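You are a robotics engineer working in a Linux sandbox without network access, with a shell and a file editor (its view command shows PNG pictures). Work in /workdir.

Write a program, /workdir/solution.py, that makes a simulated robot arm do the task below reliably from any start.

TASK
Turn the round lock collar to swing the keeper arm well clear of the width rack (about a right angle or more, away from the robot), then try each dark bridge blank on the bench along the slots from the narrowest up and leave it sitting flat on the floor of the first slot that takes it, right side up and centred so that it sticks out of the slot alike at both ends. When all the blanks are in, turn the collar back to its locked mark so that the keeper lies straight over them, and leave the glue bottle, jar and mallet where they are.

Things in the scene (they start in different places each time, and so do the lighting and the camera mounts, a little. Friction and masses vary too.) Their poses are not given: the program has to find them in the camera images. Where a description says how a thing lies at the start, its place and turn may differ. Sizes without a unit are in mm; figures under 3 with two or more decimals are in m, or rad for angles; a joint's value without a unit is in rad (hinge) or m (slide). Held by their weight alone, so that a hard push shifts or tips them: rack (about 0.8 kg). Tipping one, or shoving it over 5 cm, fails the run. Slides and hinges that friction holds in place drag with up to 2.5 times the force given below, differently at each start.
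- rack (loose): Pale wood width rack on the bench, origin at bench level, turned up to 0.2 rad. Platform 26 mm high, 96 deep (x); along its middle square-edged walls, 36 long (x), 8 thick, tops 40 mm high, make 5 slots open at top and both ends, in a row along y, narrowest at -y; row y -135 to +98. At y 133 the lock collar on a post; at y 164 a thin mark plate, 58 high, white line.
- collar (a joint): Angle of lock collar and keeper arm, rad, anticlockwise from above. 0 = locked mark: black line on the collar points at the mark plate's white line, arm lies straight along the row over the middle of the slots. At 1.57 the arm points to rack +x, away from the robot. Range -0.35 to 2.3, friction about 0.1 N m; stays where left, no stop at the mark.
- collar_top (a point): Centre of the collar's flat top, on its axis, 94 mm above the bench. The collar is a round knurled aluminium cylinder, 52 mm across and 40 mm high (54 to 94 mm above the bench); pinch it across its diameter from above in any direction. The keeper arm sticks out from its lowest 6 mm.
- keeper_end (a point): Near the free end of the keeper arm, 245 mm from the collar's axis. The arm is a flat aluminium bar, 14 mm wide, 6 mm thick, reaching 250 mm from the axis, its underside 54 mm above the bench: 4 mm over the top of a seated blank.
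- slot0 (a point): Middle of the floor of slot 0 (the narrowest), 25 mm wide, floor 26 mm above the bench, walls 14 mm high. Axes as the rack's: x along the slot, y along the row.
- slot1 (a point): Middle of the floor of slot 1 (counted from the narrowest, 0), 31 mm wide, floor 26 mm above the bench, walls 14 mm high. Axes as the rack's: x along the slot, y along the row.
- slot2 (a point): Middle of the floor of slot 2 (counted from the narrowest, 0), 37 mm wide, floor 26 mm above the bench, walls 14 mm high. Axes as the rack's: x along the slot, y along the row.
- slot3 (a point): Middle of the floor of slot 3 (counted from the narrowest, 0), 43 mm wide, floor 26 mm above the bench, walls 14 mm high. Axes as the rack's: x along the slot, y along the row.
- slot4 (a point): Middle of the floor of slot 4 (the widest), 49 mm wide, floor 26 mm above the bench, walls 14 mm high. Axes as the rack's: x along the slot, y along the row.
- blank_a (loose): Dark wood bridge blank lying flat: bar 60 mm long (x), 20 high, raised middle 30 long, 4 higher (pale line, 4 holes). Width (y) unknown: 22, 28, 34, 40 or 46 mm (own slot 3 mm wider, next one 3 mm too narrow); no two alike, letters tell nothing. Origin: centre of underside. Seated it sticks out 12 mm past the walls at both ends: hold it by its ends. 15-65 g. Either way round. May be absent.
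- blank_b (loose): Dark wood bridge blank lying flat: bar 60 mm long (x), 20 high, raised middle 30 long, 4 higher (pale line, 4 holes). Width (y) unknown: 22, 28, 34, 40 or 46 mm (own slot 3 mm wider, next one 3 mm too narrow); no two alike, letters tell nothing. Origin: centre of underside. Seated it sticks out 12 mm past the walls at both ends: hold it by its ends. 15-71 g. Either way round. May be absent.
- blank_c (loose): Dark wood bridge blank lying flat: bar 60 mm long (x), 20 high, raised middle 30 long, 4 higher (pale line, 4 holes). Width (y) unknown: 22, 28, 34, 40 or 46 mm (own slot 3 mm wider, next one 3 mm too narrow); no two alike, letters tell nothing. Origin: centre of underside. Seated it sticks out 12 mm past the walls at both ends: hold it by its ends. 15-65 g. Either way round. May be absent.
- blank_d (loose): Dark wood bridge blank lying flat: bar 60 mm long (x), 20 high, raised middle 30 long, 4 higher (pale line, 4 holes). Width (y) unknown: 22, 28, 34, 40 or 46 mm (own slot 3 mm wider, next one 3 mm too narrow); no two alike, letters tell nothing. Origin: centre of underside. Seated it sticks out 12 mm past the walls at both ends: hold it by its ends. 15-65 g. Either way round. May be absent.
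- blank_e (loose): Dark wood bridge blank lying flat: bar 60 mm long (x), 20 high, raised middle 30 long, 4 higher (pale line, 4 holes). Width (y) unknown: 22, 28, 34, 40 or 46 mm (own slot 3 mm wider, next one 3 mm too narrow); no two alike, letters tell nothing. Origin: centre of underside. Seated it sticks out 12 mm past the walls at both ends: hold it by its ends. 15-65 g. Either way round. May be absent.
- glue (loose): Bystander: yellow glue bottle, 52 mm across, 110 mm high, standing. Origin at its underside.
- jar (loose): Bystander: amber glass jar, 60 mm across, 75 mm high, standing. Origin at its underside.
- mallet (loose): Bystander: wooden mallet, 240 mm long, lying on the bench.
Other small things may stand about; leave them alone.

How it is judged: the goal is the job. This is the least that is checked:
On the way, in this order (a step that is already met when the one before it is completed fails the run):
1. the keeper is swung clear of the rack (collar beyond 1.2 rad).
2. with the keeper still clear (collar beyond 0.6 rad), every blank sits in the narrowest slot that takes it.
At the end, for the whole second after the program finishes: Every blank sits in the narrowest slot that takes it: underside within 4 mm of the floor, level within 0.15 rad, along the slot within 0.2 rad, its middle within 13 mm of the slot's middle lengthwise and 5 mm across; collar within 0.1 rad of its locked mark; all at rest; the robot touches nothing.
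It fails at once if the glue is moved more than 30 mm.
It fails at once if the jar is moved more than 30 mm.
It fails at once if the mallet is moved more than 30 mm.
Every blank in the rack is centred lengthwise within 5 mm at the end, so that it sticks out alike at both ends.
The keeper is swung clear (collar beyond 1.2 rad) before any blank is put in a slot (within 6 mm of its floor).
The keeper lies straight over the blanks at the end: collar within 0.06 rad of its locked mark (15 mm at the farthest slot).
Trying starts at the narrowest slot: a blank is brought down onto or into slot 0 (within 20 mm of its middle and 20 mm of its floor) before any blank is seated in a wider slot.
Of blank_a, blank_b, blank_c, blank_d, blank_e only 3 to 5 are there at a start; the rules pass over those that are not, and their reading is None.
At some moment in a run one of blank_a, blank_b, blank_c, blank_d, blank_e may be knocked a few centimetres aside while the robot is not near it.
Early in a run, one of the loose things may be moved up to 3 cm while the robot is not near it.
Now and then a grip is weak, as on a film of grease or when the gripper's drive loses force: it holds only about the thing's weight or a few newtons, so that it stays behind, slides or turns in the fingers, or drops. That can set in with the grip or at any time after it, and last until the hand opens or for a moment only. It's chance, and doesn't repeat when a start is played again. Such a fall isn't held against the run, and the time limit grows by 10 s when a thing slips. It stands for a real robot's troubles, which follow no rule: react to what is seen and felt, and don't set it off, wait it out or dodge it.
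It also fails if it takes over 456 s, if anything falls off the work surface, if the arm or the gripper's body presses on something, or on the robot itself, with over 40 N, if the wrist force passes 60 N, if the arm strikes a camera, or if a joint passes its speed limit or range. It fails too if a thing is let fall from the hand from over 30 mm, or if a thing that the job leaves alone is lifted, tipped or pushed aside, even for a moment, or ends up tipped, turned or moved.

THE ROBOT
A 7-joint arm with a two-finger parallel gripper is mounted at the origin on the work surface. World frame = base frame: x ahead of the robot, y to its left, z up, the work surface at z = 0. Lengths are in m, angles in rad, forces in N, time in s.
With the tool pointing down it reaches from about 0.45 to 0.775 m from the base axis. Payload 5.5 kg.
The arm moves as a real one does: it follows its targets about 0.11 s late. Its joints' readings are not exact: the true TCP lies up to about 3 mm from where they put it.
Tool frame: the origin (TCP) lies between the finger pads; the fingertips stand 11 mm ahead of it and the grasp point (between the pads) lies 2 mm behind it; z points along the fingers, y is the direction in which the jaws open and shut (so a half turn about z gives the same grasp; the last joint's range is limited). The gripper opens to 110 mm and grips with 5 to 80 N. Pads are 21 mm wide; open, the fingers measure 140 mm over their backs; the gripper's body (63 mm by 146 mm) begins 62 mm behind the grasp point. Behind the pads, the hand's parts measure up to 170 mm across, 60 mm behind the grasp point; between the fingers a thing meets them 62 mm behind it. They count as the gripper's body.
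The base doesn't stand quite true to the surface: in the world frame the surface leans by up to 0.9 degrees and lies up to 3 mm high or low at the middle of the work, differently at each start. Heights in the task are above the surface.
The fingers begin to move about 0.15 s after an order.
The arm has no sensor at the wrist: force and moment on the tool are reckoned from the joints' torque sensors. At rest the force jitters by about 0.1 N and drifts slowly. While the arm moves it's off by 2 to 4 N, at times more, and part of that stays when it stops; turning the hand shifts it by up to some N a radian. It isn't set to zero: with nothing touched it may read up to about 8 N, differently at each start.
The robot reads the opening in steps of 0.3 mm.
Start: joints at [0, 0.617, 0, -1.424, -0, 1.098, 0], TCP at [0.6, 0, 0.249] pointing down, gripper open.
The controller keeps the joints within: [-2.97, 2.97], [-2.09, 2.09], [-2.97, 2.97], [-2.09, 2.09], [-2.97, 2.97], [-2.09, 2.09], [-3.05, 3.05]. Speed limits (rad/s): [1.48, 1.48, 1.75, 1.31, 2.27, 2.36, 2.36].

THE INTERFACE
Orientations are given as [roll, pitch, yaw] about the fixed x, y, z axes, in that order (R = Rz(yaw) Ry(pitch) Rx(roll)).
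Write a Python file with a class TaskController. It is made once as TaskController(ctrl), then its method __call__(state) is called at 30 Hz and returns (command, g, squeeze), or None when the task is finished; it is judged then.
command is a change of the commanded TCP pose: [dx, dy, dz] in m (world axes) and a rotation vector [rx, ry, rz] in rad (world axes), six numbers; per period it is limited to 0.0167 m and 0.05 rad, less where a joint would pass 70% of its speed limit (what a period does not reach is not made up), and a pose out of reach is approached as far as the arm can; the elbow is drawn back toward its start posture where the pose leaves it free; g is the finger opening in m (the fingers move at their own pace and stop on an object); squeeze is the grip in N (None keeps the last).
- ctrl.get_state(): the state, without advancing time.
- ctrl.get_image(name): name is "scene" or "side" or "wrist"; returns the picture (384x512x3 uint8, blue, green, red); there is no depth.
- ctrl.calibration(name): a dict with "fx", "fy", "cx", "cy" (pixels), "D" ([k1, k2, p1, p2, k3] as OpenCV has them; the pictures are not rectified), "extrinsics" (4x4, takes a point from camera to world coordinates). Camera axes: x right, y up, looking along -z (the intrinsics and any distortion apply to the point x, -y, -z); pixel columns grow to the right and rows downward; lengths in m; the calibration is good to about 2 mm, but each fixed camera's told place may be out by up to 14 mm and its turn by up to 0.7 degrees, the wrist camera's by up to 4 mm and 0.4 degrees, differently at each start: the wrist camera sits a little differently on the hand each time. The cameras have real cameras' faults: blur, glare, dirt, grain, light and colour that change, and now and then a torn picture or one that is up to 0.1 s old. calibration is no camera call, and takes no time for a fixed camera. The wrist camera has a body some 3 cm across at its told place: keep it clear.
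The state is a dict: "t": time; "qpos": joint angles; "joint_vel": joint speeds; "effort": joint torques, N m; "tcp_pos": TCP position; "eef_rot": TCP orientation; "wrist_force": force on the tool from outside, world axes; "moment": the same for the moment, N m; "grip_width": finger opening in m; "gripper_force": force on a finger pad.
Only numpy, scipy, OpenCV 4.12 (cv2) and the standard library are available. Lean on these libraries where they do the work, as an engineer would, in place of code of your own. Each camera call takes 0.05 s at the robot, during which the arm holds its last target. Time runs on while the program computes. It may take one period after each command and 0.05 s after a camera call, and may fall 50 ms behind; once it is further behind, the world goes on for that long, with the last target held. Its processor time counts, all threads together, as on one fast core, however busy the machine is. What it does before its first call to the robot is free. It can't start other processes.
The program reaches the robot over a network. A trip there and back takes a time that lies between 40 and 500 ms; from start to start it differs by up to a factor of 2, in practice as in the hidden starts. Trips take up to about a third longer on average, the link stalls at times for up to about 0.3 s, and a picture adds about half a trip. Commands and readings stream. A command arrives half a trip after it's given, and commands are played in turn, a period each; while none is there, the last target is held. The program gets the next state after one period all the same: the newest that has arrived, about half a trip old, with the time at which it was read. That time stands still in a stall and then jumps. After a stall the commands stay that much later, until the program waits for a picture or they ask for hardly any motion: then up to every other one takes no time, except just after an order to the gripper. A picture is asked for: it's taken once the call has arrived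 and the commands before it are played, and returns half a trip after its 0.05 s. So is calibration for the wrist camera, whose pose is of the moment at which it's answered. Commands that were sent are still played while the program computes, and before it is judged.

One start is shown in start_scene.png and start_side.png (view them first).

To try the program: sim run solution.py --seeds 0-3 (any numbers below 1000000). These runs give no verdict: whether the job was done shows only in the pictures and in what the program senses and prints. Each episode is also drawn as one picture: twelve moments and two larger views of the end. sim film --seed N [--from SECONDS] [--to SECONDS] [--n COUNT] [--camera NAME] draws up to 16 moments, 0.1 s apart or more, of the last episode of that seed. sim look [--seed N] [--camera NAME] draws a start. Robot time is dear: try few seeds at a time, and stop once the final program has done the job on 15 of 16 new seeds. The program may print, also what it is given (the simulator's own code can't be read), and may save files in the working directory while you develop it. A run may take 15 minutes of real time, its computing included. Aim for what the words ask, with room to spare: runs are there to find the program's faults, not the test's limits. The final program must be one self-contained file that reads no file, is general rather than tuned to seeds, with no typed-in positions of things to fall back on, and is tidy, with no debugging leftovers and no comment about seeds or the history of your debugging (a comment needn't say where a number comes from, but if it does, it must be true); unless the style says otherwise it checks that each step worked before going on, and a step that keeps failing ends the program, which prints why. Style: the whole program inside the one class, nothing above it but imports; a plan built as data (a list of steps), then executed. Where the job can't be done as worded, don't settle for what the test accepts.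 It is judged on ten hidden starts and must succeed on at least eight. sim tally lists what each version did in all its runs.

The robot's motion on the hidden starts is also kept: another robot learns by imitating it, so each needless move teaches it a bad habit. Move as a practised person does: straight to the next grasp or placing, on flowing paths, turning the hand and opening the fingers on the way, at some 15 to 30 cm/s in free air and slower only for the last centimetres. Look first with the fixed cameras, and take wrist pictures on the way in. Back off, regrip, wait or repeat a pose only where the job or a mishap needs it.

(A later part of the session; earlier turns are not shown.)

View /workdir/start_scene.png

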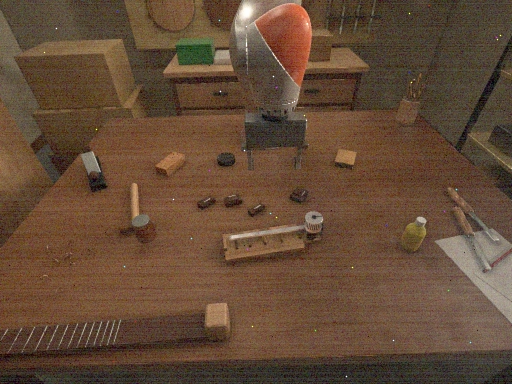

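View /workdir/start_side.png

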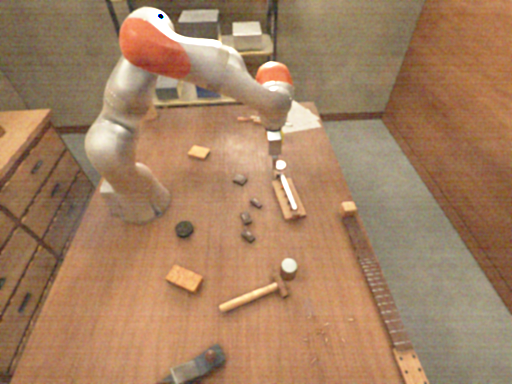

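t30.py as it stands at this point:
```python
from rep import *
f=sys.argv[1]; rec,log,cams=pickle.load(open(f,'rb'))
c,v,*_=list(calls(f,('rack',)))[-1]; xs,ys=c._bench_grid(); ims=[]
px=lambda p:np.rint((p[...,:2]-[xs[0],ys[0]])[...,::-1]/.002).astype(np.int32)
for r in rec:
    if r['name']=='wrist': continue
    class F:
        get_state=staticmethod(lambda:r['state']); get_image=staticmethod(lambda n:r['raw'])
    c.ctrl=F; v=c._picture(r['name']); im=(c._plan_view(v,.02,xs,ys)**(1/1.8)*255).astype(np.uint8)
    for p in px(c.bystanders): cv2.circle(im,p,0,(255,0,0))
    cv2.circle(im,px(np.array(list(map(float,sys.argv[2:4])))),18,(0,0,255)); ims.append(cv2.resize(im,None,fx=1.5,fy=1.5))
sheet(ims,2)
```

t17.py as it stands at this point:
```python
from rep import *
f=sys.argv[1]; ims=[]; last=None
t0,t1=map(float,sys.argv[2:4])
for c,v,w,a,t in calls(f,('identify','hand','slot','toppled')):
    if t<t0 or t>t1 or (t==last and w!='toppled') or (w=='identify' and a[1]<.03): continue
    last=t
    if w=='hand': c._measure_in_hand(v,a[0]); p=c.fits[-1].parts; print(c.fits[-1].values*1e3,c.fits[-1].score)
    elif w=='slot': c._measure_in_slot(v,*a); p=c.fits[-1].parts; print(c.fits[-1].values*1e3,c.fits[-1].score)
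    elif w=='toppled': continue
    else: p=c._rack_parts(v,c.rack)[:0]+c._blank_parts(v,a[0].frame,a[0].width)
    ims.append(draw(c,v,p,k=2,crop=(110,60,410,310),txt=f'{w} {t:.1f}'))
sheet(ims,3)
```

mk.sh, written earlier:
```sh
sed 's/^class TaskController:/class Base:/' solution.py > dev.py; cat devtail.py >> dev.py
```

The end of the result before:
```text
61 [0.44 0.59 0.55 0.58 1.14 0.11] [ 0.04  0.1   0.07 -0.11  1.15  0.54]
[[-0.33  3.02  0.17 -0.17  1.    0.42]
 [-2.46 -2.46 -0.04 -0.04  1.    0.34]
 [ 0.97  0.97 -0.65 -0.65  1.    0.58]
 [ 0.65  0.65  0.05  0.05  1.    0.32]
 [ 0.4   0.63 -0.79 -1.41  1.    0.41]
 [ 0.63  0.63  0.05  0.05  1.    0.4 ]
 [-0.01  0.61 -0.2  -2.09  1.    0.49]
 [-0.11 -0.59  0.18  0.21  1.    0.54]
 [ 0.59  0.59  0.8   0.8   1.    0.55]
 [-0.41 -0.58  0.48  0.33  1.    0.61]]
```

```bash
cd /workdir && awk 'length>110{print NR}' solution.py; cat > ends.py <<'E'
import cv2,numpy as np,sys,glob,os
rows=[]
for s in sys.argv[1:]:
    im=cv2.imread(max(glob.glob(f'pics/film_*_{s}.png'),key=os.path.getmtime))
    z=lambda x:cv2.resize(x,(500,260),interpolation=cv2.INTER_CUBIC)
    a=z(im[70:200,25:275]); cv2.putText(a,s,(4,20),0,.7,(255,255,0),2)
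    rows.append(np.hstack([a,z(im[520:650,925:1175]),cv2.resize(im[815:985,273:600],(500,260),interpolation=cv2.INTER_CUBIC)]))
cv2.imwrite('m.png',np.vstack(rows))
E
sim run solution.py --seeds 300-303 | grep -v drawn; python3 ends.py 300 301 302 303
```

View /workdir/m.png

```text
seed 300: ran (202.19 s, 2.44 s of it while the program computed)
  peaks (forces smoothed over 0.04 s; joint_speed as a share of its limit): {'wrist_N': 23.56, 'joint_speed': 0.68}
  printed:
    13.1 s, seat blank 1: there is no room to grasp the blank
    14.9 s, seat blank 1: there is no room to grasp the blank
    105.8 s, seat blank 3: the grip has gone weak
    done: slots [0, 1, 2, 3, 4] filled, collar at -0.001 rad
seed 301: ran (76.83 s, 1.95 s of it while the program computed)
  peaks (forces smoothed over 0.04 s; joint_speed as a share of its limit): {'wrist_N': 23.41, 'joint_speed': 0.56}
  printed:
    26.2 s, seat blank 2: the grip has gone weak
    30.0 s, seat blank 2: the grip has gone weak
    done: slots [0, 1, 2, 3, 4] filled, collar at -0.012 rad
seed 302: ran (53.96 s, 1.33 s of it while the program computed)
  peaks (forces smoothed over 0.04 s; joint_speed as a share of its limit): {'wrist_N': 24.76, 'joint_speed': 0.55}
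  printed:
    done: slots [0, 2, 3, 4] filled, collar at 0.007 rad
seed 303: ran (69.64 s, 1.34 s of it while the program computed)
  peaks (forces smoothed over 0.04 s; joint_speed as a share of its limit): {'wrist_N': 26.65, 'joint_speed': 0.56}
  printed:
    done: slots [0, 1, 2, 3, 4] filled, collar at -0.000 rad
4 run
```

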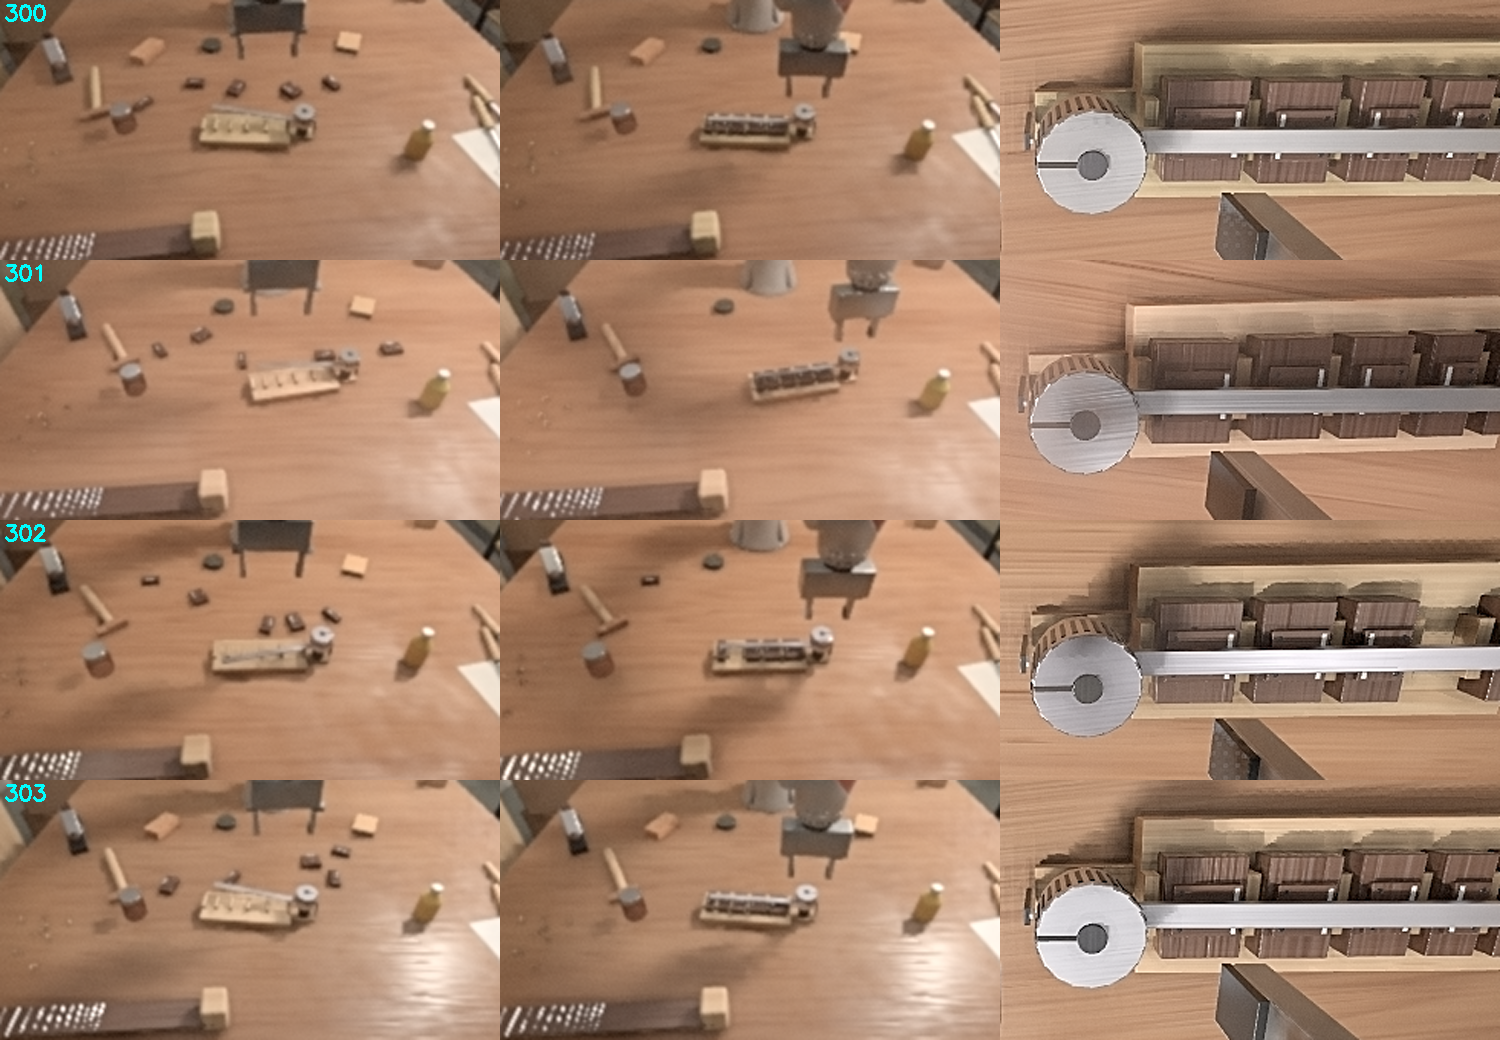

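```bash
cd /workdir && sh mk.sh; mv data/run_* r3/; cat dev.py stoptail.py > stop.py; sim run stop.py --seeds 302 >/dev/null; cat > stop2.py <<'E'
Dev=TaskController
class TaskController(Dev):
    def _look(s):
        if s.state['t']>60: raise StopIteration
        return (yield from super()._look())
E
cat dev.py stop2.py > stop.py; sim run stop.py --seeds 300 | grep -v "rack d\|^ *File\|^ *yield\|\^\^"; python3 t30.py $(ls data/run_*|head -1) .5 0; cp m.png m1.png; python3 t30.py $(ls data/run_*|tail -1) .5 0; python3 -c "
import cv2,numpy as np; cv2.imwrite('m.png',np.vstack([cv2.imread('m1.png'),cv2.imread('m.png')]))"
```

View /workdir/m.png

```text
seed 300: stopped at 63.71 s: the force at the wrist passed 60 N (63.71 s, 1.65 s of it while the program computed)
  peaks (forces smoothed over 0.04 s; joint_speed as a share of its limit): {'wrist_N': 81.36, 'joint_speed': 0.68}
  printed:
      4.4   keeper -0.192 [ 0.  -0.7]
      5.7   keeper -0.179 [ 0.1 -0.7]
      9.1   keeper 1.664 [ 0.  -0.4]
     12.9 identify True [ 0.5046 -0.3616  0.0006] 0.022 -> 0.022 0.0 (1.67, 0.75)
     12.9 identify False [ 0.502  -0.372   0.0008] 0.022 -> 0.022 0.0 None
     12.9 rearrange True 0.0 [0.0005]
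    12.9 s, seat blank 1: there is no room to grasp the blank
     14.1 identify False [ 0.502  -0.372   0.0008] 0.022 -> 0.022 0.0 None
     14.9 identify False [ 0.502  -0.372   0.0008] 0.022 -> 0.022 0.0 None
     14.9 toppled True [ 0.51   -0.37    0.0006] 0.0
     14.9 identify False [ 0.5046 -0.3616  0.0006] 0.022 -> 0.022 0.0 (1.67, 0.75)
     14.9 rearrange False 0.0 [0.]
    14.9 s, seat blank 1: there is no room to grasp the blank
     18.1 identify False [ 0.456   0.212  -0.0001] 0.028 -> 0.028 0.0 None
     18.9 identify False [ 0.456   0.212  -0.0001] 0.028 -> 0.028 0.0 None
     18.9 toppled True [ 0.452   0.214  -0.0003] 0.0
     18.9 identify False [0.4735 0.0886 0.0001] 0.046 -> 0.046 0.0 (1.06, 0.38)
     18.9 rearrange False 0.0 [0.0802]
     22.9 identify True [ 0.4496  0.2176 -0.0003] 0.028 -> 0.028 0.0 (1.42, 0.34)
     22.9 identify False [0.4735 0.0886 0.0001] 0.046 -> 0.046 0.0 (1.06, 0.38)
     27.0   in hand True 0.028 [ -0.   -0.  -18.1] [ -0.2   0.3 -18.7] (2.43, 0.67)
     28.9   try 0 0.0 False False [-0.1, 21.4]
     30.4   try 1 0.0 True True [0.8]
     31.7   in slot 1 [-0.6  0.8] fz 0.8
     34.3 identify True [ 0.4432 -0.2125  0.0003] 0.034 -> 0.034 0.0 (1.29, 0.58)
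     34.3 identify True [ 0.4555 -0.0802  0.0002] 0.04 -> 0.034 0.0 (1.75, 0.08)
     38.4   in hand True 0.034 [  0.   0. -18.] [ -0.    0.2 -20.2] (2.09, 0.97)
     40.0   try 0 -0.0 False False [2.6, 20.8]
     42.3   try 2 0.0 True True [-0.3]
     43.5   in slot 2 [-0.5  0.9] fz 0.8
     45.7 identify False [ 0.4555 -0.0802  0.0002] 0.034 -> 0.034 0.0 (1.75, 0.08)
     46.7 identify False [ 0.4555 -0.0802  0.0002] 0.034 -> 0.034 0.0 (1.75, 0.08)
     46.7 toppled True [ 0.4575 -0.0842  0.0006] 0.0
     46.7 rearrange False 0.0 [0.0669]
     57.5 identify False [ 0.4699 -0.0672  0.0006] 0.034 -> 0.034 0.0 (1.75, 0.08)
     58.2 identify False [ 0.4699 -0.0672  0.0006] 0.034 -> 0.034 0.0 (1.75, 0.08)
     58.2 toppled True [ 0.4679 -0.0772  0.0007] 0.0
     58.2 rearrange False 0.0 [0.0585]
seed 300 drawn, picture: /workdir/pics/film_82_300.png
1 run
```

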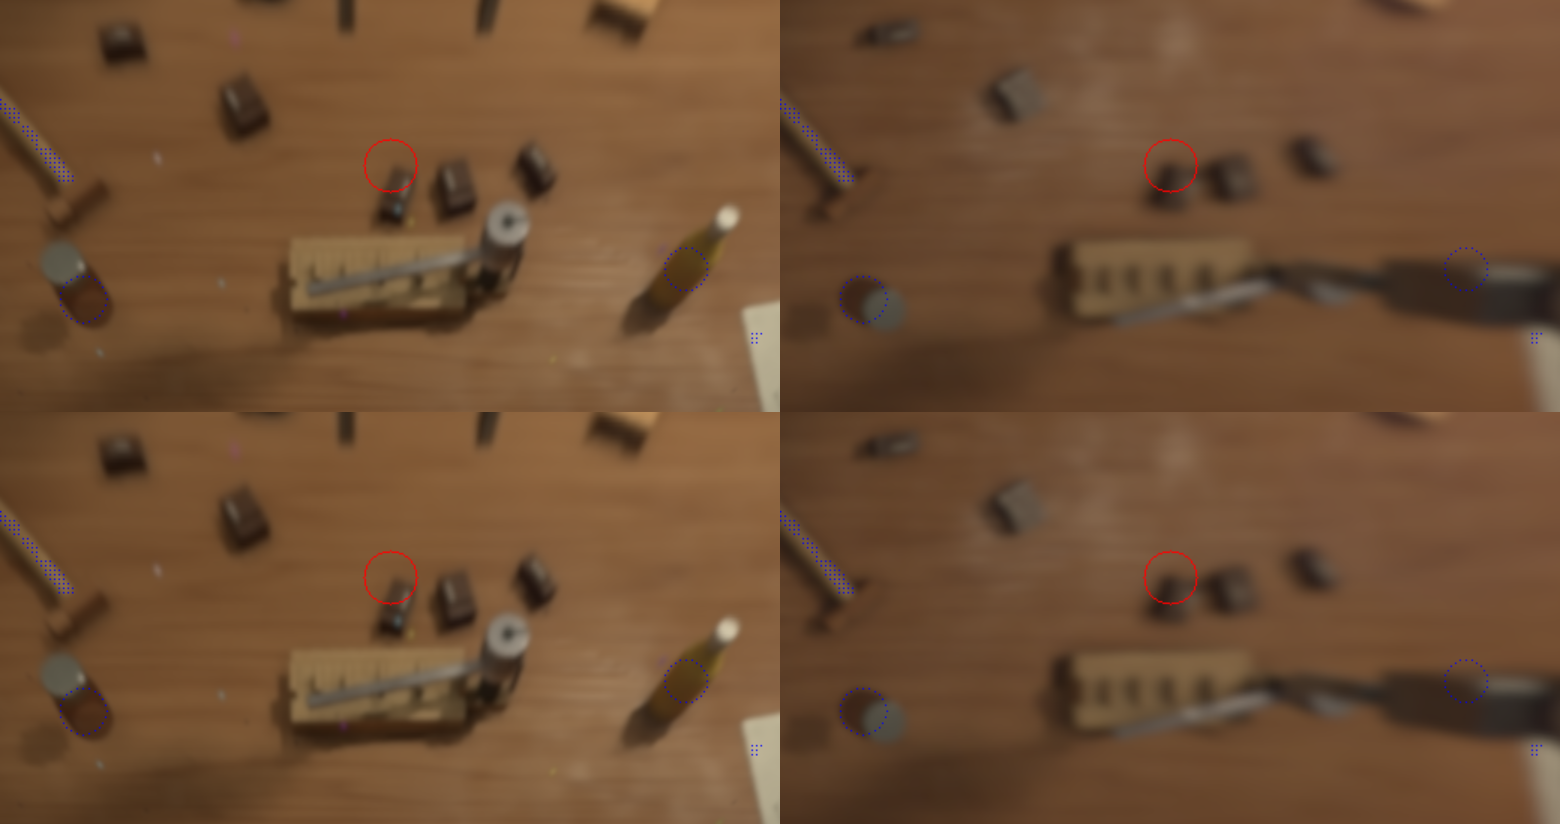

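```bash
cd /workdir && sim film --seed 300 --from 58.5 --to 63.7 --n 12 --camera side; cp $(ls -t pics/part*|head -1) m2.png; sed -i 's/>60/>47/' stop2.py; cat dev.py stop2.py > stop.py; mkdir -p s302; mv data/run_* s302/; sim run stop.py --seeds 300 | grep "identify\|toppled\|saved\|seed"; python3 t17.py data/run_*.pk 0 48 > /dev/null; cp m.png m1.png; python3 t30.py data/run_*.pk .5 -.37
```

View /workdir/m1.png

View /workdir/m2.png

View /workdir/m.png

```text
picture: /workdir/pics/part_5_300.png
seed 300: ran (58.48 s, 1.54 s of it while the program computed)
     12.8 identify True [ 0.5046 -0.3616  0.0006] 0.022 -> 0.022 0.0 (1.67, 0.76)
     12.8 identify False [ 0.502  -0.372   0.0008] 0.022 -> 0.022 0.0 None
     13.8 identify False [ 0.502  -0.372   0.0008] 0.022 -> 0.022 0.0 None
     14.7 identify False [ 0.502  -0.372   0.0008] 0.022 -> 0.022 0.0 None
     14.7 toppled True [ 0.51   -0.37    0.0006] 0.0
     14.7 identify True [ 0.5043 -0.3615  0.0006] 0.022 -> 0.022 0.0 (1.46, 0.34)
     18.1 identify False [ 0.456   0.212  -0.0001] 0.028 -> 0.028 0.0 None
     18.8 identify False [ 0.456   0.212  -0.0001] 0.028 -> 0.028 0.0 None
     18.8 toppled True [ 0.452   0.214  -0.0003] 0.0
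     18.8 identify False [0.4735 0.0886 0.0001] 0.046 -> 0.046 0.0 (1.06, 0.38)
     22.9 identify True [ 0.4497  0.2176 -0.0003] 0.028 -> 0.028 0.0 (1.42, 0.32)
     22.9 identify False [0.4735 0.0886 0.0001] 0.046 -> 0.046 0.0 (1.06, 0.38)
     34.3 identify True [ 0.4431 -0.2126  0.0003] 0.034 -> 0.034 0.0 (1.24, 0.54)
     34.3 identify True [ 0.4555 -0.0802  0.0002] 0.04 -> 0.034 0.0 (1.76, 0.09)
     45.7 identify False [ 0.4555 -0.0802  0.0002] 0.034 -> 0.034 0.0 (1.76, 0.09)
     46.7 identify False [ 0.4555 -0.0802  0.0002] 0.034 -> 0.034 0.0 (1.76, 0.09)
     46.7 toppled True [ 0.4575 -0.0842  0.0006] 0.0
    saved data/run_1799225310.31.pk
seed 300 drawn, picture: /workdir/pics/film_83_300.png
```

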